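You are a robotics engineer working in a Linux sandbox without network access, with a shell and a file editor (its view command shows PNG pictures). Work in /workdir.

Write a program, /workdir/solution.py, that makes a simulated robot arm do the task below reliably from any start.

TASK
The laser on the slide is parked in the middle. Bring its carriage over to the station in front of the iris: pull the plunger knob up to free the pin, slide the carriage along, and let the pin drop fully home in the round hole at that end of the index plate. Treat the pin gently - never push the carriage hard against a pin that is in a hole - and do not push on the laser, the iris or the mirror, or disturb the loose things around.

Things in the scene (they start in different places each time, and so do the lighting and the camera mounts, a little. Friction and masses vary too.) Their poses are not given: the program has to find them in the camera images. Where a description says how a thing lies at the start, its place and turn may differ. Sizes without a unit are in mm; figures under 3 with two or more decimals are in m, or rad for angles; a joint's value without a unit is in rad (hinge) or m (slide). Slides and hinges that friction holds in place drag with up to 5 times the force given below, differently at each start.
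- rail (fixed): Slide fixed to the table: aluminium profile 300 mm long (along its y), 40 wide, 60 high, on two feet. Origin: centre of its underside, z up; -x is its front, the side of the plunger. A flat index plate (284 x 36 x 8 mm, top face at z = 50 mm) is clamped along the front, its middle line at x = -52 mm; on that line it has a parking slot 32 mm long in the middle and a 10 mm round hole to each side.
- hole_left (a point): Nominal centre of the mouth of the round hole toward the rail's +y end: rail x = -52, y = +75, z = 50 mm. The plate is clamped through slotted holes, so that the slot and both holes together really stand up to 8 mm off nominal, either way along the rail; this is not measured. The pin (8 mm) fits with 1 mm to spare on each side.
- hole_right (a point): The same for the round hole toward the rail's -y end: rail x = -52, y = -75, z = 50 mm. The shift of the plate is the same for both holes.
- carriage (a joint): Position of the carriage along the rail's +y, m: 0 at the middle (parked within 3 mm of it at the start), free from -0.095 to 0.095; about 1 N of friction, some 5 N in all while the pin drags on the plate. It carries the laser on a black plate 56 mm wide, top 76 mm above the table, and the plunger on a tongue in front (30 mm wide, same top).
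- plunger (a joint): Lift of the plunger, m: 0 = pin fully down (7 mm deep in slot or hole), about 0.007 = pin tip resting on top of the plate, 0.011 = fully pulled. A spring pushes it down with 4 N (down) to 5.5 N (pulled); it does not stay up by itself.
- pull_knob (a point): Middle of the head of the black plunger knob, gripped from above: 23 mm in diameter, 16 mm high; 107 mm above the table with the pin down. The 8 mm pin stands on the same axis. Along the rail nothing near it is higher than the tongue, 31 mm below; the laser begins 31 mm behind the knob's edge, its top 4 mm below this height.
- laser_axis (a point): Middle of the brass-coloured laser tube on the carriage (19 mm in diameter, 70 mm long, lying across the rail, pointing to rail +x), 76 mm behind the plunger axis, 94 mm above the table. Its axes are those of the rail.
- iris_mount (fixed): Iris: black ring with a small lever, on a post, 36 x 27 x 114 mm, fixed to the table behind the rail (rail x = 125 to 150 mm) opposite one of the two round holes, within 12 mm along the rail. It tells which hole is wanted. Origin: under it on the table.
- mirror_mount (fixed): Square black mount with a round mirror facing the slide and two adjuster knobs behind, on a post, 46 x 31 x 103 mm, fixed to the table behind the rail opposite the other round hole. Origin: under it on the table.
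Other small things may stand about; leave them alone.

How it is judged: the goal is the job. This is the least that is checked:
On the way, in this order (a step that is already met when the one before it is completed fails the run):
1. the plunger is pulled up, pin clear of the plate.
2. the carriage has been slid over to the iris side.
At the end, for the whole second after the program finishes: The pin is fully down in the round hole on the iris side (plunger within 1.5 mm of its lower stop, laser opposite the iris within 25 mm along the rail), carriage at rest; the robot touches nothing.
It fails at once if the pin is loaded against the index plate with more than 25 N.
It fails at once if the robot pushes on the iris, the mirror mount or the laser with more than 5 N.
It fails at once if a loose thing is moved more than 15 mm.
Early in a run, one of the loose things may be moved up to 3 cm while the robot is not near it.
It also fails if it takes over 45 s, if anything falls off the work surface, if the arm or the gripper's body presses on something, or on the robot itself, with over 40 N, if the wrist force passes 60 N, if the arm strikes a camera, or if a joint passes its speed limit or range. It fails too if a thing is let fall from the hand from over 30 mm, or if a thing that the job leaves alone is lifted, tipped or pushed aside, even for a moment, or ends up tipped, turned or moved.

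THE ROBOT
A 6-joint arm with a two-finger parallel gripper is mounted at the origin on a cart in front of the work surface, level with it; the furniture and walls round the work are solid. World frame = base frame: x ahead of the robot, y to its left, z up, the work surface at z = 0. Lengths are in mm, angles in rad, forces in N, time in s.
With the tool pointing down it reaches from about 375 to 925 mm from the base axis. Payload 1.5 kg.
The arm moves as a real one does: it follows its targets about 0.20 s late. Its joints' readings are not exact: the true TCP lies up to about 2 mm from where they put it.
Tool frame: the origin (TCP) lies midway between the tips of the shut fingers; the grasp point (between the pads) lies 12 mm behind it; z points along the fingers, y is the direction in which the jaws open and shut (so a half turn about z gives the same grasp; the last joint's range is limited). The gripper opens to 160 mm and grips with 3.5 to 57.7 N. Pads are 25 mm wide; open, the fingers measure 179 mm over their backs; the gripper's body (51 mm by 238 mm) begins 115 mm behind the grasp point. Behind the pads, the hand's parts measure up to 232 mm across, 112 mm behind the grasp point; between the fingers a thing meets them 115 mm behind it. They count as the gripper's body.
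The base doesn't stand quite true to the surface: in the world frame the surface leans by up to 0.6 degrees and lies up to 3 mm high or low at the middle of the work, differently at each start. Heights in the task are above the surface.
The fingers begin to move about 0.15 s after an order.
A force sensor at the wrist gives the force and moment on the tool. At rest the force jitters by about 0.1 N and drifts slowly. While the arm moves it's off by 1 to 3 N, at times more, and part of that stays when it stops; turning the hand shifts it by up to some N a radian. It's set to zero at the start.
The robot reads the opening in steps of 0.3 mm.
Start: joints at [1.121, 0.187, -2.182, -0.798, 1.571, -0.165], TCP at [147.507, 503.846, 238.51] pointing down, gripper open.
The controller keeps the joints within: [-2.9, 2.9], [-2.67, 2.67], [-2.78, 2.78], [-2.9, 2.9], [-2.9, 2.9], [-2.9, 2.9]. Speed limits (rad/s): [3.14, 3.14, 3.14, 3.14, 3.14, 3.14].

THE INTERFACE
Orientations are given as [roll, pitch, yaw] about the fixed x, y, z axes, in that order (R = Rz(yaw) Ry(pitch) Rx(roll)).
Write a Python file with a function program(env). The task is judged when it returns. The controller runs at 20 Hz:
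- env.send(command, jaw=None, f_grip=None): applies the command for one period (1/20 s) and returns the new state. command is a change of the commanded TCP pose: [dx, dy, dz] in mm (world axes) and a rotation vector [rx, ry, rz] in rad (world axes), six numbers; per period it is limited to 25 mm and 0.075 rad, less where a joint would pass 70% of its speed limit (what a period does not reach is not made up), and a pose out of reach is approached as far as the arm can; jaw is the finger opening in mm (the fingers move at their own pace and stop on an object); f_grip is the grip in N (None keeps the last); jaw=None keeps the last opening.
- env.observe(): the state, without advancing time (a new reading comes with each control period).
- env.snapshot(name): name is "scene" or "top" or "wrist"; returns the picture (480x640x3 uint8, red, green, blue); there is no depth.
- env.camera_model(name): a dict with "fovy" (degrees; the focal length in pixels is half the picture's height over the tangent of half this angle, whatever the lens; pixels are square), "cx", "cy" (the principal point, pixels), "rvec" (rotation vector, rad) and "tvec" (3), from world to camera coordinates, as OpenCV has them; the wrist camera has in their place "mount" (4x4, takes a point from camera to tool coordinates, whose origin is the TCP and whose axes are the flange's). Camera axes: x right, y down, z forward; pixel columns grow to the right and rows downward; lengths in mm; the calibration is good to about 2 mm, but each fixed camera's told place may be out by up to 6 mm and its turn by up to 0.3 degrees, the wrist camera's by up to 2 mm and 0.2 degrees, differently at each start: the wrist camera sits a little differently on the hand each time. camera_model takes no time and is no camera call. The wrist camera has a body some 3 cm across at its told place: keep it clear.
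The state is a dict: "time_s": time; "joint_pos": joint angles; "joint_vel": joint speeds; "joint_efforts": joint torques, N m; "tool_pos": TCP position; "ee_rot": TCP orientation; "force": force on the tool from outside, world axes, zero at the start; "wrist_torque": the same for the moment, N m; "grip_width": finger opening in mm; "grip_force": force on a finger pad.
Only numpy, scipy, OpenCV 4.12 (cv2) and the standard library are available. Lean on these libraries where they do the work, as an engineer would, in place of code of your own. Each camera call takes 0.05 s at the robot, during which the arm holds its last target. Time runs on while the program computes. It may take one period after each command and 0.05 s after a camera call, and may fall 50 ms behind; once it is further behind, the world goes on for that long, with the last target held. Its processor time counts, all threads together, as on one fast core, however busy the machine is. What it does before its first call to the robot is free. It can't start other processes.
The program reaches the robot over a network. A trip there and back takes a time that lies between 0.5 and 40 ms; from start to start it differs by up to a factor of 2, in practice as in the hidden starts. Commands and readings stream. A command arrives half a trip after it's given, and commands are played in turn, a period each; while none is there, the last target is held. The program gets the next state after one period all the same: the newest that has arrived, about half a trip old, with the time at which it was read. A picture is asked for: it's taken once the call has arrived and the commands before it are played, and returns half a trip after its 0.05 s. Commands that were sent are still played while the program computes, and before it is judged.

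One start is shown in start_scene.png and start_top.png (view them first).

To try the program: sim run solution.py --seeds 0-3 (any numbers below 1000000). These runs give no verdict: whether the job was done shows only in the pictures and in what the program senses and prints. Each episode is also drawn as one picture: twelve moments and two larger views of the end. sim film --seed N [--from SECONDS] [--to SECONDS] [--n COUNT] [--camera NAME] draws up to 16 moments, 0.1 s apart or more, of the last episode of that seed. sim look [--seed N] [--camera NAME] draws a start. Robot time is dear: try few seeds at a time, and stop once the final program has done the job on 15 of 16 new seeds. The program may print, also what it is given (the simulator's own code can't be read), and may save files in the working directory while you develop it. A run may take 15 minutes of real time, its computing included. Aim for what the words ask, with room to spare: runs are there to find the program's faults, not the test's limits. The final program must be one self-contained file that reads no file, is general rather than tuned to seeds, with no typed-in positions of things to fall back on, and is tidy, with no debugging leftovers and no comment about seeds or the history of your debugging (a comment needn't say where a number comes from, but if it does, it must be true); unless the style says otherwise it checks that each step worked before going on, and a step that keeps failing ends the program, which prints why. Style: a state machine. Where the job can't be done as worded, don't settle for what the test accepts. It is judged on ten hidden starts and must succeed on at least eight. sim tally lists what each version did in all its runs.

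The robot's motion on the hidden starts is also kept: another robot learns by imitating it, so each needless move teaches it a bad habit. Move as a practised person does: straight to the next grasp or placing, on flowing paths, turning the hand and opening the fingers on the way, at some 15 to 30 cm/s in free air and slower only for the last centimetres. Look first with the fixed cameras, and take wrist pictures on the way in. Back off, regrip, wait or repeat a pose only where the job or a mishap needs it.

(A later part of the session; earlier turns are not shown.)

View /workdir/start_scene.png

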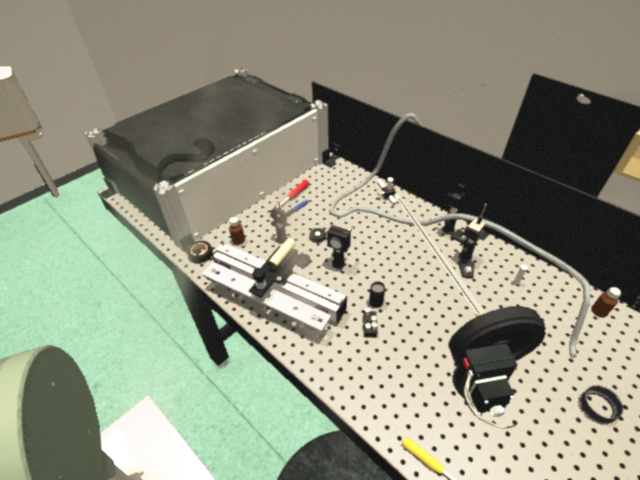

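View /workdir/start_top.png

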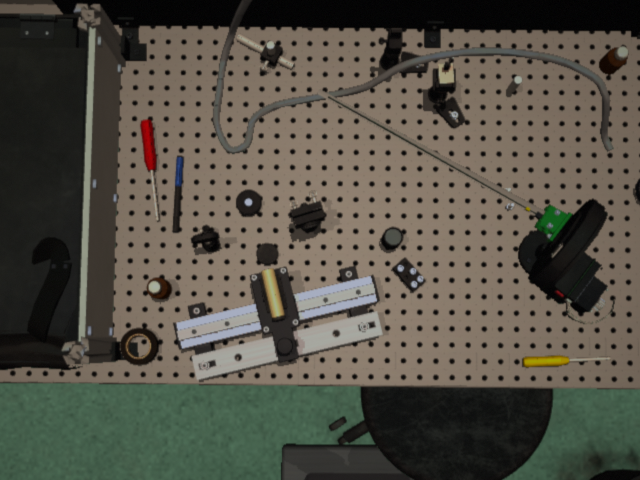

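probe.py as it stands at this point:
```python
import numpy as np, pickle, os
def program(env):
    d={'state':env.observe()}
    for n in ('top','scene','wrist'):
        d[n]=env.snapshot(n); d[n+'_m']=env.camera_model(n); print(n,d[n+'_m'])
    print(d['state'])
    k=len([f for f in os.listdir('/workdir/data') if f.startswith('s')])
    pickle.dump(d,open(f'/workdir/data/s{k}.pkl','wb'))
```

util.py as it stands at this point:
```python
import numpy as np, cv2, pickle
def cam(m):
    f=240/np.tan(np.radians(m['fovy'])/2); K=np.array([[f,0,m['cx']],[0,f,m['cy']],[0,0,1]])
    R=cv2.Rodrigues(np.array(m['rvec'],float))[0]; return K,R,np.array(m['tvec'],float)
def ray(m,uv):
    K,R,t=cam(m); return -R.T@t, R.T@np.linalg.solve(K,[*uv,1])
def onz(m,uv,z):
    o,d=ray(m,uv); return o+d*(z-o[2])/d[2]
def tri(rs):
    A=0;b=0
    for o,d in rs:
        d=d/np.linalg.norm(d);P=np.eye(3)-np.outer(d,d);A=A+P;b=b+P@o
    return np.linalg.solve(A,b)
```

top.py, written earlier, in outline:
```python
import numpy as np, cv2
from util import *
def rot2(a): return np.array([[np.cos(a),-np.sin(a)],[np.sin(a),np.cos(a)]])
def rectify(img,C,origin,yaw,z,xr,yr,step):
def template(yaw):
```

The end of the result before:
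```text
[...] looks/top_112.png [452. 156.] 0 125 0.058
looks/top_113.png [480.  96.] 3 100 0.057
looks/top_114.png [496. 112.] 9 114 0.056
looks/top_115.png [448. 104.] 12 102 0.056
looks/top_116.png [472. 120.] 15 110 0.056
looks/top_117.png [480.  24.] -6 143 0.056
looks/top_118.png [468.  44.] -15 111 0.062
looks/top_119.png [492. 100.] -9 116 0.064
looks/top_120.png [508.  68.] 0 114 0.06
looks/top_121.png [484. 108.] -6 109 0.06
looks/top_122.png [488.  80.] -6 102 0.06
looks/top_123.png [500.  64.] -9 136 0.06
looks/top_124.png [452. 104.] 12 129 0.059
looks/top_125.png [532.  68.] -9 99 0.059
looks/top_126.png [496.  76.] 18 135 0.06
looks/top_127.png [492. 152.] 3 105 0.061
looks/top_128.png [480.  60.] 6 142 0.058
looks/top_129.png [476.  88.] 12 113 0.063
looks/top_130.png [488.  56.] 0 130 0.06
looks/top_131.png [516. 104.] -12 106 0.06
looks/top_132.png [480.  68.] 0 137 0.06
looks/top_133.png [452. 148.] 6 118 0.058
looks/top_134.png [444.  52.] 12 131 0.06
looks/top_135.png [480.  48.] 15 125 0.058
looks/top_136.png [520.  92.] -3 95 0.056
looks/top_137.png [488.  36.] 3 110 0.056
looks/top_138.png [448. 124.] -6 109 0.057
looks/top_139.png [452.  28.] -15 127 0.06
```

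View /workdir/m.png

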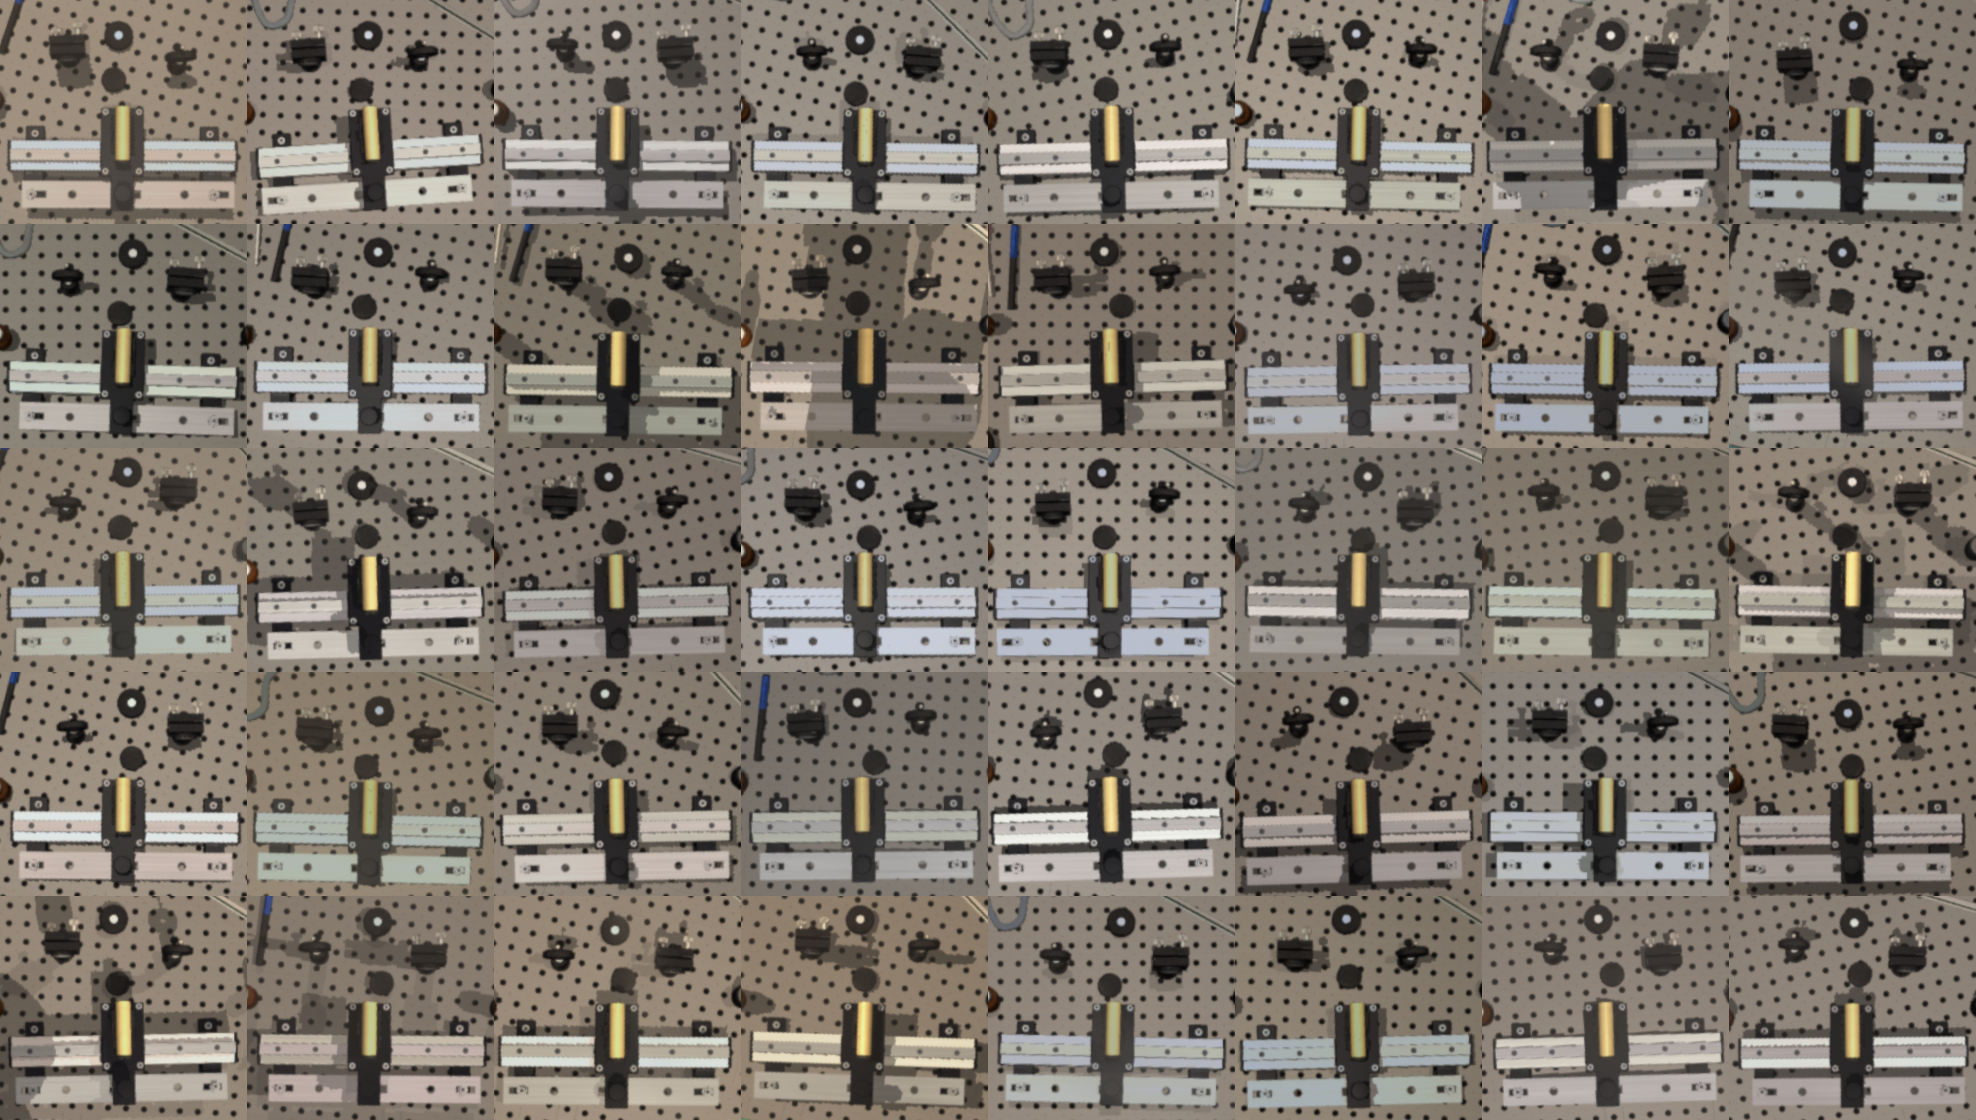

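```bash
cd /workdir; sed -n '/^def rot2/,/^if __name__/p' top.py | head -n -1 > body.txt; (sed -n 1,4p util.py; cat body.txt; cat <<'E'
from scipy.spatial.transform import Rotation as Rot
def program(env):
    s=env.observe(); log=[]; pics=[]
    top=env.snapshot('top'); tm=env.camera_model('top')
    p,a,v=find(top,cam(tm)); k=p+rot2(a)@[-52,0]
    cp=s['tool_pos'].copy(); cR=Rot.from_euler('xyz',s['ee_rot'])
    goalR=Rot.from_euler('xyz',[np.pi,0,a])
    def go(P,T,jaw,shots=()):
        nonlocal cp,cR,s
        n=int(T*20); d=np.array(P)-cp; r=(goalR*cR.inv()).as_rotvec(); u0=0
        for i in range(1,n+1):
            t=i/n; u=t*t*(3-2*t); s=env.send(np.r_[d,r]*(u-u0),jaw=jaw); cp=cp+d*(u-u0); u0=u; log.append((cp.copy(),s))
            if i in shots:
                im=env.snapshot('wrist'); pics.append((im,s,env.observe()))
        cR=goalR
    go([*k,200],2.4,60,(40,))
    go([*k,200],0.6,60,(12,))
    go([*k,135],0.8,60,(8,))
    go([*k,135],0.8,60,(16,))
    go([*(k+rot2(a)@[0,5]),135],0.6,23)
    go([*(k+rot2(a)@[0,5]),135],0.6,23,(12,))
    go([*(k+rot2(a)@[0,75]),135],0.8,23)
    go([*(k+rot2(a)@[0,75]),135],0.8,23,(16,))
    pickle.dump(dict(log=log,pics=pics,top=top,tm=tm,wm=env.camera_model('wrist'),rail=(p,a)),open(f'/workdir/data/p_{int(p[0])}_{int(p[1])}.pkl','wb'))
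    print(p,a)
E
) > probe.py; sim run probe.py --seeds 0-1; ls data
```

```text
seed 0: ran (9.23 s, 0.07 s of it while the program computed)
  peaks (forces smoothed over 0.04 s; joint_speed as a share of its limit): {'wrist_N': 1.59, 'joint_speed': 0.2}
  printed:
    [476. 164.] 0.10471975511965978
seed 1: ran (9.22 s, 0.06 s of it while the program computed)
  peaks (forces smoothed over 0.04 s; joint_speed as a share of its limit): {'wrist_N': 1.72, 'joint_speed': 0.25}
  printed:
    [480.  84.] 0.20943951023931956
seed 0 drawn, picture: /workdir/pics/film_4_0.png
seed 1 drawn, picture: /workdir/pics/film_4_1.png
2 run
p_476_164.pkl
p_480_84.pkl
s0.pkl
s1.pkl
```

```bash
cd /workdir; python3 -c "
from util import *
np.set_printoptions(precision=2,suppress=True,linewidth=200)
o=[]
for f in ('p_476_164','p_480_84'):
    d=pickle.load(open(f'data/{f}.pkl','rb'))
    for c,s in d['log'][::(2 if '476' in f else 4)]: print(round(s['time_s'],3),c,s['tool_pos'],s['tool_pos']-c,s['ee_rot']*1000,s['force'],s['grip_width'])
    for im,a,b in d['pics']: print(a['time_s'],b['time_s'])
    o.append(np.hstack([d['pics'][i][0] for i in (1,3,5)]))
cv2.imwrite('m.png',np.vstack(o)[...,::-1])
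"
```

View /workdir/m.png

View /workdir/pics/film_4_0.png

```text
0.175 [145.11 497.74 231.01] [144.73 498.14 231.02] [-0.38  0.41  0.01] [-3138.34    19.07  1286.04] [-0.1   0.09  0.04] 159.858
0.275 [147.89 494.36 230.7 ] [144.68 498.02 230.88] [-3.22  3.66  0.17] [-3138.28    19.46  1286.03] [-0.14 -0.27 -0.41] 159.858
0.375 [153.22 487.88 230.11] [145.82 498.09 231.96] [-7.4  10.21  1.84] [-3138.58    16.41  1282.3 ] [-1.16  0.74  0.26] 150.228
0.475 [160.85 478.61 229.26] [150.   496.93 234.75] [-10.85  18.32   5.49] [-3139.99     7.89  1269.33] [ 0.07  0.21 -0.05] 131.289
0.575 [170.55 466.83 228.19] [155.96 491.21 235.64] [-14.59  24.38   7.45] [-3140.95     4.2   1246.4 ] [-1.31  1.29 -0.99] 111.387
0.675 [182.06 452.84 226.91] [164.03 482.35 235.61] [-18.04  29.51   8.7 ] [3141.4     1.89 1214.04] [-1.51  0.66  0.43] 90.84299999999999
0.775 [195.16 436.93 225.45] [174.08 470.99 235.13] [-21.08  34.05   9.67] [3140.64   -0.09 1173.19] [-1.13  0.42  1.12] 70.62
0.875 [209.59 419.4  223.85] [185.69 457.25 234.11] [-23.9   37.85  10.26] [3140.05   -1.27 1124.99] [ 0.49 -0.38 -0.94] 61.311
0.975 [225.1  400.55 222.13] [198.72 441.53 232.78] [-26.38  40.98  10.65] [3139.48   -2.21 1070.31] [-0.56 -0.86 -0.72] 60.026999999999994
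1.075 [241.47 380.66 220.31] [213.09 424.24 231.33] [-28.38  43.58  11.02] [3138.91   -3.41 1010.  ] [1.45 1.14 0.26] 60.026999999999994
1.175 [258.45 360.04 218.42] [228.54 405.62 229.74] [-29.91  45.58  11.32] [3138.36   -4.71  945.05] [ 2.11 -1.6   0.08] 60.026999999999994
1.275 [275.79 338.97 216.5 ] [244.83 385.95 228.05] [-30.96  46.98  11.55] [3137.87   -6.09  876.45] [ 1.49 -1.   -0.21] 60.026999999999994
1.375 [293.25 317.76 214.56] [261.72 365.55 226.28] [-31.53  47.78  11.72] [3137.45   -7.52  805.24] [ 2.68  0.65 -1.46] 60.026999999999994
1.475 [310.59 296.7  212.63] [278.95 344.68 224.44] [-31.64  47.98  11.81] [3137.11   -8.96  732.42] [ 3.55 -1.29  0.55] 60.026999999999994
1.575 [327.56 276.07 210.74] [296.29 323.65 222.57] [-31.27  47.58  11.82] [3136.86  -10.38  659.04] [ 2.9  -1.58 -0.29] 60.026999999999994
1.675 [343.93 256.19 208.93] [313.5  302.73 220.69] [-30.43  46.55  11.77] [3136.72  -11.73  586.1 ] [ 3.9  -3.31 -0.21] 60.026999999999994
1.775 [359.45 237.33 207.2 ] [330.46 282.34 219.37] [-29.    45.01  12.17] [3136.71  -14.29  514.72] [ 3.7  -1.33 -0.63] 60.026999999999994
1.875 [373.88 219.8  205.6 ] [346.75 262.54 217.71] [-27.13  42.73  12.11] [3136.7   -15.78  445.79] [ 5.21 -3.67  0.21] 60.026999999999994
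1.975 [386.97 203.9  204.15] [362.06 243.69 215.93] [-24.92  39.79  11.79] [3136.85  -16.77  380.43] [ 5.11 -4.87  0.23] 60.026999999999994
2.075 [398.49 189.91 202.87] [375.34 225.8  213.5 ] [-23.15  35.9   10.64] [3136.91  -15.49  319.72] [ 5.04 -4.41 -0.72] 60.026999999999994
2.242 [408.18 178.13 201.79] [396.13 200.42 211.26] [-12.05  22.3    9.47] [3136.69  -17.19  232.33] [ 6.51 -6.46  0.23] 60.026999999999994
2.342 [415.82 168.85 200.94] [403.43 191.5  210.3 ] [-12.38  22.65   9.36] [3137.48  -17.43  200.88] [ 5.29 -3.69 -0.04] 60.026999999999994
2.442 [421.15 162.38 200.35] [410.72 183.27 209.54] [-10.43  20.89   9.2 ] [3137.49  -18.26  171.52] [ 5.32 -4.11 -0.9 ] 60.026999999999994
2.542 [423.93 159.   200.04] [417.77 175.3  208.68] [-6.16 16.3   8.64] [3137.6   -18.66  143.56] [ 4.29 -5.78  0.24] 60.026999999999994
2.642 [424.28 158.56 200.  ] [422.81 169.22 207.88] [-1.47 10.65  7.88] [3137.79  -18.49  122.55] [ 5.85 -5.89 -0.33] 60.026999999999994
2.742 [424.28 158.56 200.  ] [425.46 165.98 207.48] [1.17 7.41 7.48] [3138.07  -18.46  111.22] [ 5.92 -5.33 -0.82] 60.026999999999994
2.842 [424.28 158.56 200.  ] [426.33 164.97 207.43] [2.05 6.4  7.43] [3138.37  -18.66  107.26] [ 5.56 -5.67 -0.04] 60.026999999999994
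2.942 [424.28 158.56 200.  ] [426.63 164.72 207.5 ] [2.35 6.16 7.5 ] [3138.47  -18.94  106.12] [ 5.73 -5.39 -0.06] 60.026999999999994
3.042 [424.28 158.56 200.  ] [426.79 164.62 207.53] [2.5  6.06 7.53] [3138.49  -19.08  105.69] [ 5.42 -5.46  0.05] 60.026999999999994
3.142 [424.28 158.56 200.  ] [426.87 164.53 207.52] [2.59 5.96 7.52] [3138.49  -19.06  105.4 ] [ 5.63 -5.48 -0.04] 60.026999999999994
3.308 [424.28 158.56 199.27] [426.96 164.38 207.48] [2.68 5.82 8.21] [3138.48  -19.    105.03] [ 5.63 -5.57 -0.17] 60.026999999999994
3.408 [424.28 158.56 194.  ] [427.16 164.38 207.49] [ 2.88  5.81 13.48] [3138.51  -19.51  104.94] [ 5.04 -5.72  0.05] 60.026999999999994
3.508 [424.28 158.56 184.92] [428.76 164.66 206.91] [ 4.47  6.1  21.98] [3138.82  -23.7   104.93] [ 5.98 -5.25  0.6 ] 60.026999999999994
3.608 [424.28 158.56 173.56] [428.65 164.63 201.3 ] [ 4.37  6.07 27.74] [3138.81  -23.43  104.9 ] [ 5.4  -5.15 -0.6 ] 60.026999999999994
3.775 [424.28 158.56 161.44] [427.85 164.42 184.65] [ 3.57  5.85 23.21] [3138.61  -19.7   104.7 ] [ 6.1  -5.9   0.62] 60.026999999999994
3.875 [424.28 158.56 150.08] [426.93 164.28 176.03] [ 2.65  5.71 25.95] [3138.41  -16.56  104.76] [ 5.51 -5.1   0.19] 60.026999999999994
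3.975 [424.28 158.56 141.  ] [428.61 164.48 168.4 ] [ 4.32  5.91 27.4 ] [3138.64  -21.34  104.59] [ 5.4  -5.76  0.51] 60.026999999999994
4.075 [424.28 158.56 135.73] [428.01 164.32 157.76] [ 3.72  5.75 22.03] [3138.43  -18.88  104.5 ] [ 6.11 -6.2   0.56] 60.026999999999994
4.175 [424.28 158.56 135.  ] [427.42 164.2  148.76] [ 3.13  5.64 13.76] [3138.27  -16.51  104.47] [ 5.56 -6.39 -0.33] 60.026999999999994
4.275 [424.28 158.56 135.  ] [426.99 164.12 143.64] [2.71 5.56 8.64] [3138.18  -15.31  104.47] [ 5.75 -5.81 -0.36] 60.026999999999994
4.375 [424.28 158.56 135.  ] [427.42 164.25 142.88] [3.13 5.68 7.88] [3138.4   -18.01  104.56] [ 5.24 -5.33 -0.22] 60.026999999999994
4.475 [424.28 158.56 135.  ] [427.81 164.34 143.25] [3.53 5.77 8.25] [3138.59  -20.41  104.59] [ 5.62 -5.3  -0.17] 60.026999999999994
4.575 [424.28 158.56 135.  ] [427.69 164.31 143.24] [3.4  5.75 8.24] [3138.6   -20.69  104.58] [ 5.48 -5.55 -0.11] 60.026999999999994
4.675 [424.28 158.56 135.  ] [427.5  164.27 143.04] [3.21 5.71 8.04] [3138.57  -20.32  104.58] [ 5.45 -5.74 -0.17] 60.026999999999994
4.775 [424.28 158.56 135.  ] [427.33 164.24 142.82] [3.05 5.68 7.82] [3138.54  -19.83  104.59] [ 5.33 -5.77  0.02] 60.026999999999994
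4.875 [424.28 158.56 135.  ] [427.22 164.23 142.67] [2.94 5.66 7.67] [3138.52  -19.47  104.59] [ 5.48 -5.71 -0.07] 60.026999999999994
5.042 [424.27 158.66 135.  ] [427.13 164.21 142.53] [2.85 5.55 7.53] [3138.49  -19.16  104.59] [ 5.37 -5.75 -0.1 ] 60.026999999999994
5.142 [424.2  159.34 135.  ] [427.1  164.21 142.5 ] [2.9  4.86 7.5 ] [3138.49  -19.07  104.56] [ 5.32 -5.61 -0.21] 60.026999999999994
5.242 [424.09 160.44 135.  ] [427.09 164.21 142.46] [3.   3.77 7.46] [3138.49  -18.99  103.88] [ 5.45 -5.77  0.05] 50.397
5.342 [423.96 161.67 135.  ] [426.85 164.7  142.35] [2.89 3.03 7.35] [3138.48  -18.77  103.52] [ 5.53 -5.66  0.03] 31.458
5.442 [423.84 162.76 135.  ] [426.41 165.79 142.23] [2.57 3.03 7.23] [3138.5   -18.51  103.85] [ 5.2  -5.62  0.09] 24.075
5.542 [423.77 163.44 135.  ] [426.62 167.13 142.46] [2.85 3.69 7.46] [3138.51  -19.41  104.3 ] [ 5.59 -5.64  0.25] 23.112000000000002
5.642 [423.76 163.54 135.  ] [426.58 168.25 142.48] [2.82 4.71 7.48] [3138.5   -19.3   104.67] [ 5.22 -5.56 -0.08] 23.112000000000002
5.742 [423.76 163.54 135.  ] [426.51 168.9  142.47] [2.75 5.36 7.47] [3138.46  -19.17  104.86] [ 5.73 -5.7   0.18] 23.112000000000002
5.842 [423.76 163.54 135.  ] [426.5  169.11 142.46] [2.73 5.58 7.46] [3138.4   -19.09  104.83] [ 5.7  -5.73 -0.06] 23.112000000000002
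5.942 [423.76 163.54 135.  ] [426.5  169.16 142.46] [2.74 5.62 7.46] [3138.38  -19.05  104.74] [ 5.59 -5.59 -0.12] 23.112000000000002
6.042 [423.76 163.54 135.  ] [426.51 169.17 142.46] [2.75 5.63 7.46] [3138.37  -19.02  104.7 ] [ 5.62 -5.67 -0.03] 23.112000000000002
6.142 [423.76 163.54 135.  ] [426.52 169.18 142.46] [2.76 5.64 7.46] [3138.37  -19.01  104.68] [ 5.52 -5.61 -0.04] 23.112000000000002
6.308 [423.68 164.32 135.  ] [426.53 169.18 142.46] [2.85 4.86 7.46] [3138.37  -18.99  104.67] [ 5.49 -5.63 -0.17] 23.112000000000002
6.408 [423.09 169.96 135.  ] [426.52 169.27 142.45] [ 3.43 -0.69  7.45] [3138.24  -18.96  104.34] [ 5.56 -5.87 -0.09] 23.112000000000002
6.508 [422.07 179.68 135.  ] [426.27 171.23 142.4 ] [ 4.21 -8.45  7.4 ] [3138.02  -18.77  103.55] [ 4.54 -6.62 -0.24] 23.112000000000002
6.608 [420.79 191.85 135.  ] [425.71 177.09 142.4 ] [  4.92 -14.76   7.4 ] [3138.16  -18.76  103.41] [ 5.22 -6.4  -0.08] 23.112000000000002
6.708 [419.42 204.84 135.  ] [424.78 186.59 142.41] [  5.35 -18.25   7.41] [3138.37  -18.83  104.01] [ 6.68 -6.03  0.86] 23.112000000000002
6.808 [418.14 217.01 135.  ] [423.54 198.37 142.41] [  5.4  -18.64   7.41] [3138.53  -18.83  104.88] [ 5.86 -6.65 -0.17] 23.112000000000002
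6.908 [417.12 226.73 135.  ] [422.2  210.85 142.39] [  5.08 -15.88   7.39] [3138.63  -18.83  105.66] [ 4.69 -5.    0.81] 23.112000000000002
7.008 [416.53 232.37 135.  ] [420.94 222.4  142.39] [ 4.41 -9.97  7.39] [3138.69  -18.85  106.22] [ 5.27 -5.45  0.53] 23.112000000000002
7.108 [416.45 233.15 135.  ] [419.95 231.42 142.39] [ 3.5  -1.73  7.39] [3138.75  -18.9   106.54] [ 5.2  -4.45  0.45] 23.112000000000002
7.208 [416.45 233.15 135.  ] [419.39 236.4  142.4 ] [2.94 3.24 7.4 ] [3138.59  -18.94  106.38] [ 5.35 -4.85  0.17] 23.112000000000002
7.308 [416.45 233.15 135.  ] [419.16 237.88 142.34] [2.71 4.73 7.34] [3138.21  -18.74  105.28] [ 5.71 -5.41 -0.12] 23.112000000000002
7.408 [416.45 233.15 135.  ] [419.18 238.2  142.36] [2.73 5.05 7.36] [3138.14  -18.72  104.36] [ 5.44 -5.6   0.01] 23.112000000000002
7.508 [416.45 233.15 135.  ] [419.27 238.33 142.42] [2.82 5.17 7.42] [3138.17  -18.87  104.01] [ 5.52 -5.59 -0.19] 23.112000000000002
7.608 [416.45 233.15 135.  ] [419.29 238.44 142.45] [2.85 5.29 7.45] [3138.19  -18.94  104.05] [ 5.65 -5.65 -0.14] 23.112000000000002
7.708 [416.45 233.15 135.  ] [419.27 238.55 142.45] [2.83 5.4  7.45] [3138.2   -18.96  104.24] [ 5.59 -5.57 -0.08] 23.112000000000002
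7.808 [416.45 233.15 135.  ] [419.25 238.65 142.45] [2.8  5.49 7.45] [3138.2   -18.98  104.44] [ 5.78 -5.6  -0.21] 23.112000000000002
2.125 2.1917
3.1917 3.2583
3.6583 3.725
4.925 4.9917
6.1917 6.2583
7.8583 7.925
0.167 [146.85 501.33 234.4 ] [146.5  501.9  234.46] [-0.35  0.57  0.06] [-3139.64    11.17  1286.09] [-0.04  0.11  0.03] 159.858
0.367 [155.05 488.89 233.4 ] [147.57 501.41 235.41] [-7.48 12.51  2.01] [-3139.89     8.31  1282.89] [-0.58  0.34 -0.05] 150.228
0.567 [172.57 462.32 231.26] [156.56 489.17 236.48] [-16.01  26.85   5.22] [-3140.97     2.29  1250.18] [0.2  1.52 1.23] 111.387
0.767 [197.45 424.58 228.23] [174.67 462.85 235.27] [-22.78  38.28   7.03] [3141.1    -0.41 1183.38] [-0.52  1.01 -0.73] 70.62
0.967 [227.73 378.65 224.54] [199.61 425.62 232.63] [-28.13  46.97   8.09] [3140.42   -1.92 1089.78] [ 0.05  0.27 -0.49] 60.026999999999994
1.167 [261.45 327.51 220.43] [229.87 380.23 229.3 ] [-31.58  52.72   8.87] [3139.67   -3.82  974.99] [-3.41 -1.46 -2.12] 60.026999999999994
1.367 [296.64 274.14 216.15] [263.5  329.63 225.47] [-33.13  55.48   9.32] [3138.98   -5.92  847.55] [-0.63  0.24  1.43] 60.026999999999994
1.567 [331.34 221.52 211.92] [298.53 276.73 221.36] [-32.81  55.21   9.44] [3138.38   -7.95  714.15] [-3.04  0.12 -0.6 ] 60.026999999999994
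1.767 [363.58 172.62 207.99] [333.06 224.45 217.63] [-30.52  51.83   9.64] [3137.61  -10.56  582.35] [-4.85 -0.02  0.66] 60.026999999999994
1.967 [391.41 130.41 204.6 ] [364.42 175.39 213.41] [-26.99  44.98   8.81] [3137.15  -10.91  459.7 ] [-3.98  0.56  0.53] 60.026999999999994
2.233 [412.86  97.88 201.98] [399.25 121.13 208.73] [-13.6   23.25   6.74] [3137.02  -10.97  324.3 ] [-1.26 -1.28 -0.92] 60.026999999999994
2.433 [425.96  78.   200.39] [413.72  99.17 206.67] [-12.24  21.17   6.29] [3138.56  -11.46  269.33] [-5.36 -1.77 -0.02] 60.026999999999994
2.633 [429.14  73.19 200.  ] [425.99  81.39 204.67] [-3.15  8.2   4.67] [3139.05  -10.94  225.4 ] [-4.18 -0.86  0.35] 60.026999999999994
2.833 [429.14  73.19 200.  ] [429.44  76.08 204.04] [0.3  2.9  4.04] [3139.72  -10.89  211.72] [-4.76 -0.44 -0.06] 60.026999999999994
3.033 [429.14  73.19 200.  ] [429.93  75.63 204.17] [0.8  2.44 4.17] [3139.7   -11.4   210.45] [-4.86 -0.27  0.02] 60.026999999999994
3.3 [429.14  73.19 199.27] [430.1   75.33 204.09] [0.96 2.14 4.82] [3139.72  -11.28  209.71] [-5.09 -0.47 -0.04] 60.026999999999994
3.5 [429.14  73.19 184.92] [431.98  75.22 203.52] [ 2.84  2.03 18.6 ] [3138.57  -15.98  209.59] [-4.9  -0.31  0.71] 60.026999999999994
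3.767 [429.14  73.19 161.44] [431.15  75.16 181.37] [ 2.02  1.97 19.93] [3139.56  -12.31  209.33] [-4.14  0.19 -0.35] 60.026999999999994
3.967 [429.14  73.19 141.  ] [431.91  75.09 165.1 ] [ 2.78  1.9  24.1 ] [3139.13  -13.86  209.25] [-5.22 -0.13 -1.28] 60.026999999999994
4.167 [429.14  73.19 135.  ] [430.7   75.03 145.46] [ 1.57  1.85 10.46] [3140.24   -9.02  209.07] [-5.03 -0.42 -0.54] 60.026999999999994
4.367 [429.14  73.19 135.  ] [430.61  75.08 139.43] [1.47 1.89 4.43] [3139.98  -10.19  209.17] [-4.74 -0.56  0.37] 60.026999999999994
4.567 [429.14  73.19 135.  ] [430.85  75.09 139.82] [1.71 1.9  4.82] [3139.32  -12.93  209.2 ] [-4.9  -0.46 -0.07] 60.026999999999994
4.767 [429.14  73.19 135.  ] [430.48  75.1  139.45] [1.34 1.91 4.45] [3139.5   -12.15  209.21] [-4.89 -0.35 -0.09] 60.026999999999994
5.025 [429.12  73.28 135.  ] [430.25  75.11 139.15] [1.13 1.82 4.15] [3139.68  -11.45  209.2 ] [-4.93 -0.53  0.04] 60.026999999999994
5.225 [428.75  75.03 135.  ] [430.19  75.11 139.09] [1.44 0.08 4.09] [3139.71  -11.3   208.45] [-4.87 -0.47  0.12] 50.397
5.425 [428.26  77.32 135.  ] [429.81  76.78 139.06] [ 1.55 -0.54  4.06] [3139.78  -11.22  208.48] [-4.86 -0.68 -0.3 ] 24.075
5.625 [428.1   78.08 135.  ] [429.29  79.12 139.02] [1.2  1.04 4.02] [3139.77  -11.14  209.3 ] [-5.08 -0.3   0.03] 23.112000000000002
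5.825 [428.1   78.08 135.  ] [429.12  79.96 139.02] [1.02 1.88 4.02] [3139.68  -11.12  209.45] [-4.92 -0.69  0.11] 23.112000000000002
6.025 [428.1   78.08 135.  ] [429.11  80.01 139.02] [1.01 1.93 4.02] [3139.66  -11.12  209.32] [-5.   -0.61 -0.12] 23.112000000000002
6.292 [427.93  78.85 135.  ] [429.11  80.02 139.02] [1.18 1.17 4.02] [3139.66  -11.12  209.3 ] [-4.93 -0.5   0.02] 23.112000000000002
6.492 [424.72  93.96 135.  ] [428.72  82.06 139.02] [  4.   -11.9    4.02] [3139.33  -11.07  208.17] [-4.58 -1.46 -0.49] 23.112000000000002
6.692 [419.46 118.7  135.  ] [425.46  97.16 139.  ] [  6.   -21.54   4.  ] [3139.65  -11.1   208.57] [-5.64 -2.01  0.96] 23.112000000000002
6.892 [414.89 140.23 135.  ] [420.25 121.03 139.22] [  5.37 -19.2    4.22] [3139.81  -11.9   210.28] [-4.56 -1.18 -0.45] 23.112000000000002
7.092 [413.54 146.55 135.  ] [416.12 141.26 139.15] [ 2.58 -5.29  4.15] [3139.99  -11.6   211.28] [-5.12  0.31 -0.14] 23.112000000000002
7.292 [413.54 146.55 135.  ] [414.73 147.65 139.07] [1.18 1.1  4.07] [3139.53  -11.28  209.98] [-4.88 -0.81 -0.11] 23.112000000000002
7.492 [413.54 146.55 135.  ] [414.68 148.05 139.05] [1.14 1.5  4.05] [3139.45  -11.2   208.59] [-4.96 -0.65  0.01] 23.112000000000002
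7.692 [413.54 146.55 135.  ] [414.64 148.25 139.06] [1.09 1.7  4.06] [3139.46  -11.2   208.83] [-5.   -0.73 -0.04] 23.112000000000002
2.1167 2.1833
3.1833 3.25
3.65 3.7167
4.9167 4.975
6.175 6.2417
7.8417 7.9083
```

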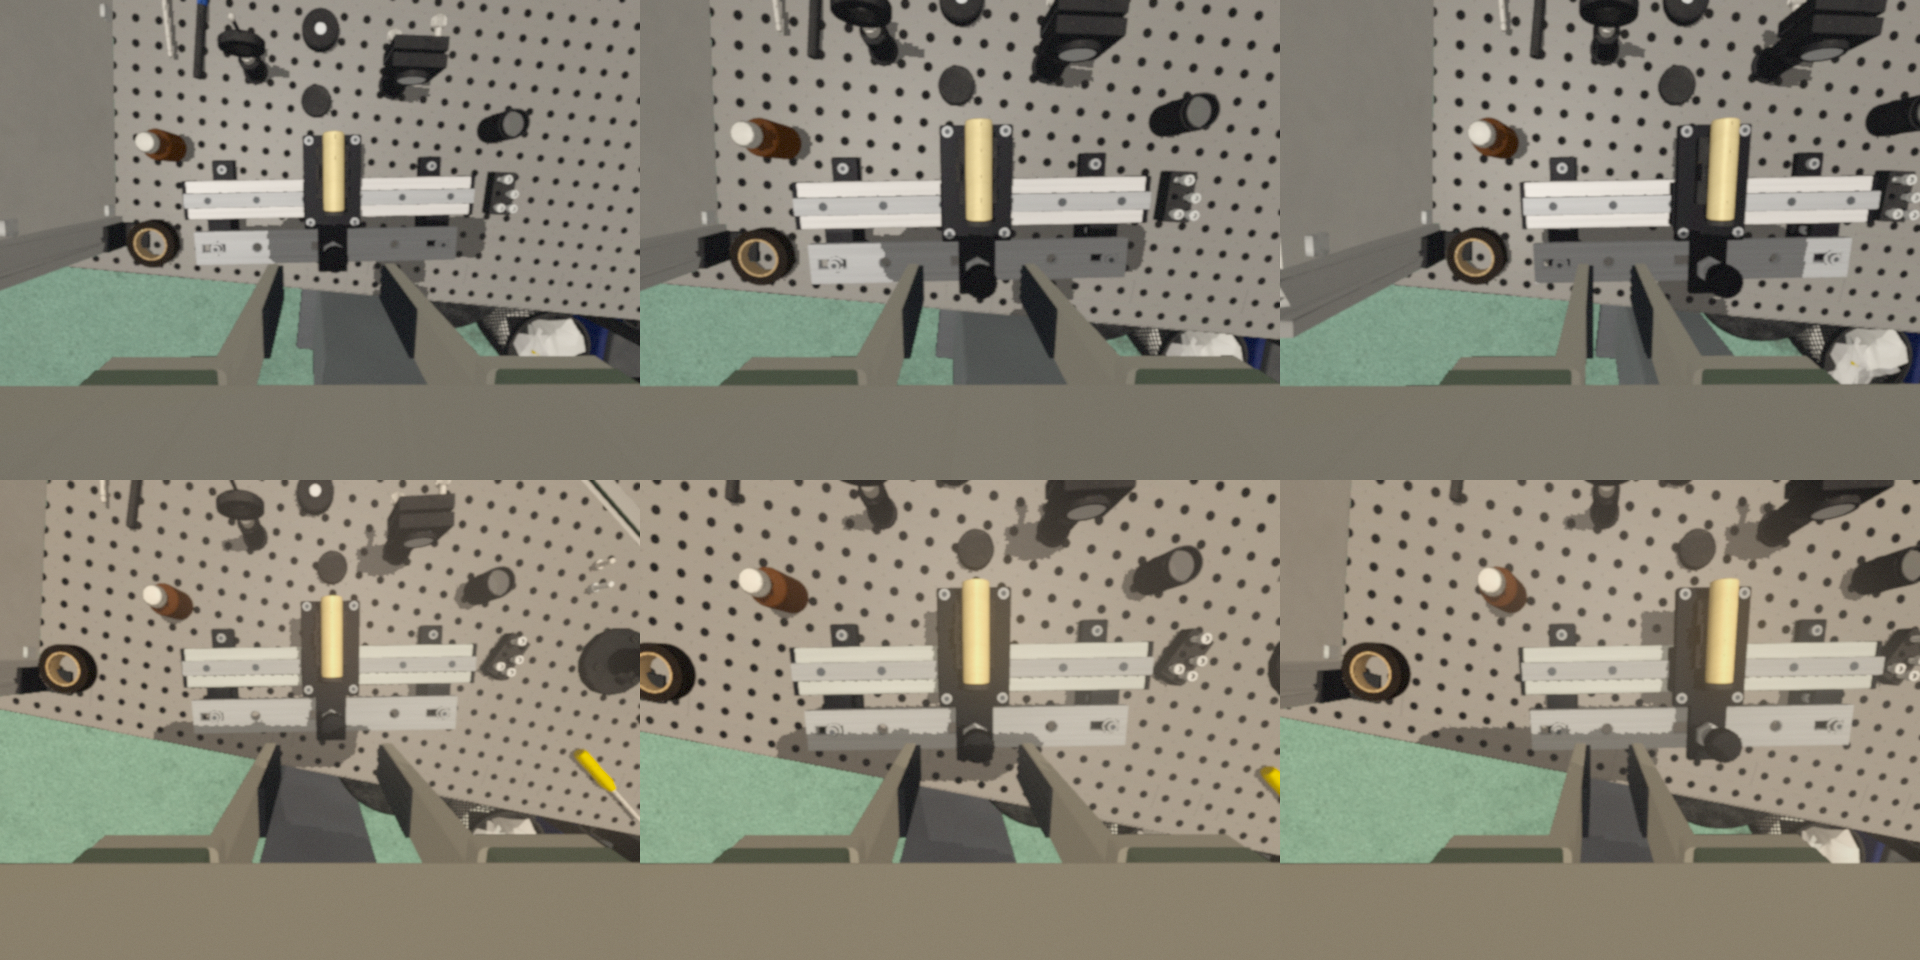

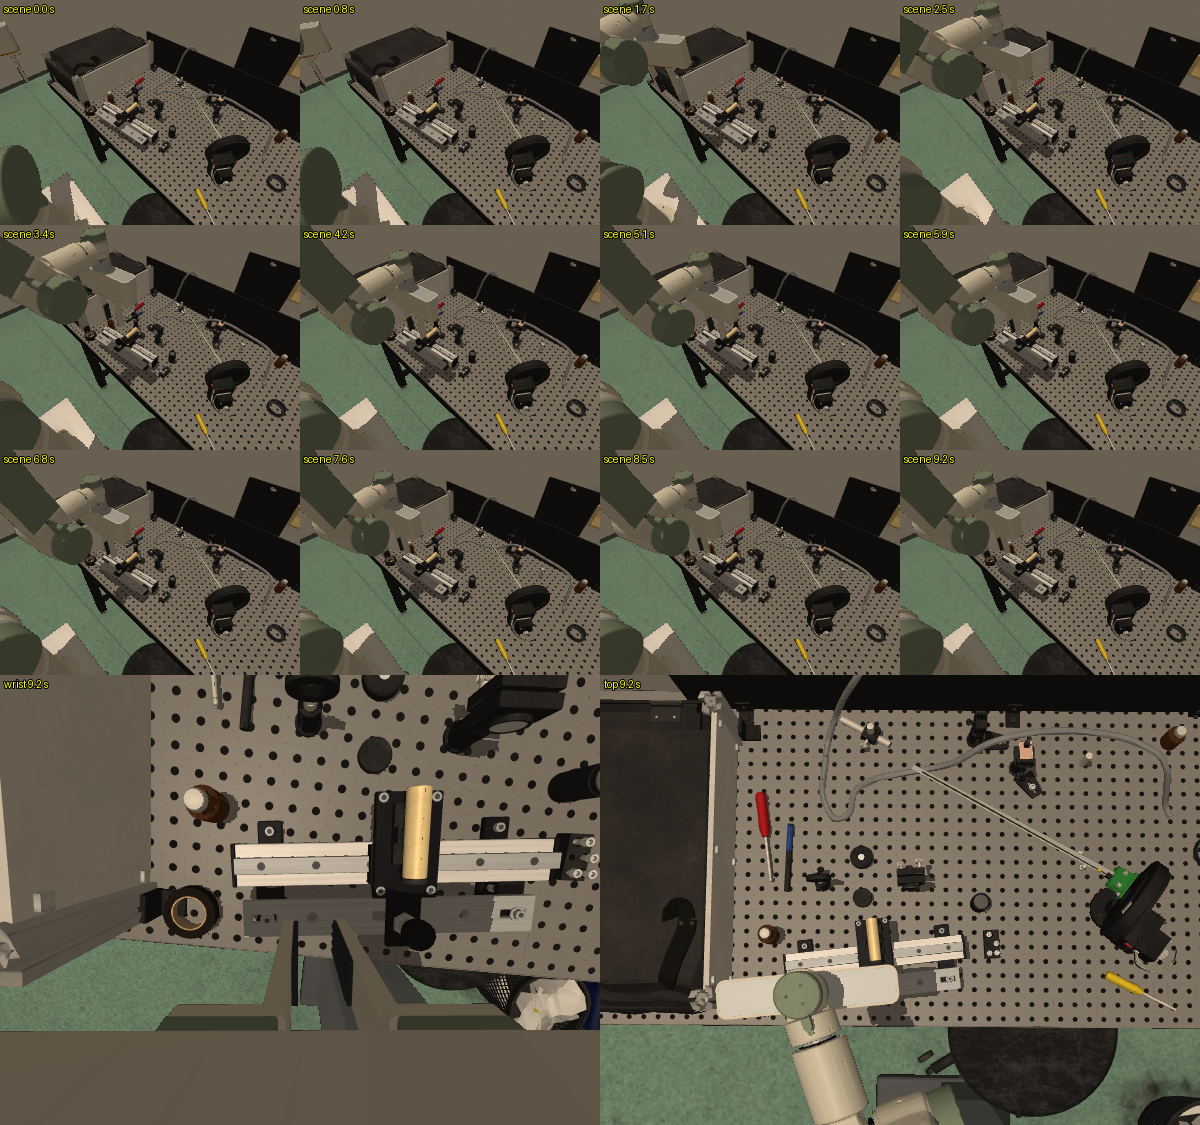

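```bash
cd /workdir; cat >> util.py <<'E'
from scipy.spatial.transform import Rotation as Rot
def wcam(m,s):
    f=240/np.tan(np.radians(m['fovy'])/2); K=np.array([[f,0,m['cx']],[0,f,m['cy']],[0,0,1]])
    T=np.eye(4); T[:3,:3]=Rot.from_euler('xyz',s['ee_rot']).as_matrix(); T[:3,3]=s['tool_pos']
    W=np.linalg.inv(T@m['mount']); return K,W[:3,:3],W[:3,3]
E
cat > a.py <<'E'
from top import *
from scipy.optimize import least_squares
o=[]
for f in ('p_476_164','p_480_84'):
    d=pickle.load(open(f'data/{f}.pkl','rb')); p,a=d['rail']
    for i in (3,):
        im,_,s=d['pics'][i]; C=wcam(d['wm'],s)
        r=np.rot90(rectify(im,C,p,a,50,(-90,90),(-165,165),0.18))[:,::-1]; o.append(r)
    # distortion from grid
    for im,C,nm in ((d['pics'][1][0],wcam(d['wm'],d['pics'][1][2]),'w'),(d['top'],cam(d['tm']),'t')):
        g=cv2.cvtColor(im,cv2.COLOR_RGB2GRAY); bh=cv2.morphologyEx(g,cv2.MORPH_BLACKHAT,np.ones((13,13),np.uint8))
        n,l,st,c=cv2.connectedComponentsWithStats((bh>40).astype(np.uint8))
        c=c[(st[:,4]>8)&(st[:,4]<60)&(abs(st[:,2]-st[:,3])<3)&(st[:,4]>0.6*st[:,2]*st[:,3])]
        K,R,t=C
        def W(q,c):
            n=(c-K[:2,2])/K[0,0]; n=n*(1+q[0]*(n**2).sum(1,keepdims=True))
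            D=np.c_[n,np.ones(len(n))]@R@Rot.from_rotvec([q[5],q[6],q[4]]).as_matrix(); O=-R.T@t
            return (O+D*((q[3]-O[2])/D[:,2:]))[:,:2]-q[1:3]
        q=np.zeros(7); w=W(q,c); rr=np.linalg.norm(c-[320,200],axis=1)
        w0=w[np.argsort(rr)[:12]]; q[1:3]=np.angle(np.exp(2j*np.pi*w0/25).sum(0))*25/2/np.pi
        for lim in (120,180,250,400):
            cc=c[rr<lim]; res=lambda q:((W(q,cc)+12.5)%25-12.5).ravel()
            q=least_squares(res,q,loss='cauchy',f_scale=0.5,x_scale=[.01,1,1,1,.01,.01,.01]).x
        print(nm,len(cc),q.round(4),np.median(abs(res(q))))
cv2.imwrite('m.png',np.vstack(o)[...,::-1])
E
python3 a.py
```

View /workdir/m.png

```text
w 228 [-3.00000e-04 -1.10344e+01 -1.30641e+01  3.59130e+00  3.20000e-03
  1.07000e-02  2.00000e-03] 0.08502862307108217
t 544 [ 9.00000e-04 -3.75970e+00 -1.70182e+01  4.90580e+00 -4.00000e-03
  5.60000e-03  1.90000e-03] 0.1133708164268441
w 266 [-0.0000e+00 -7.9150e+00 -8.0747e+00  6.7150e-01  3.2000e-03  2.4000e-03
  9.5000e-03] 0.08313591072300142
t 552 [ 1.50000e-03  2.51262e+01 -6.40670e+00 -1.37450e+00 -3.00000e-04
  2.80000e-03  1.00000e-02] 0.10661410897259316
```

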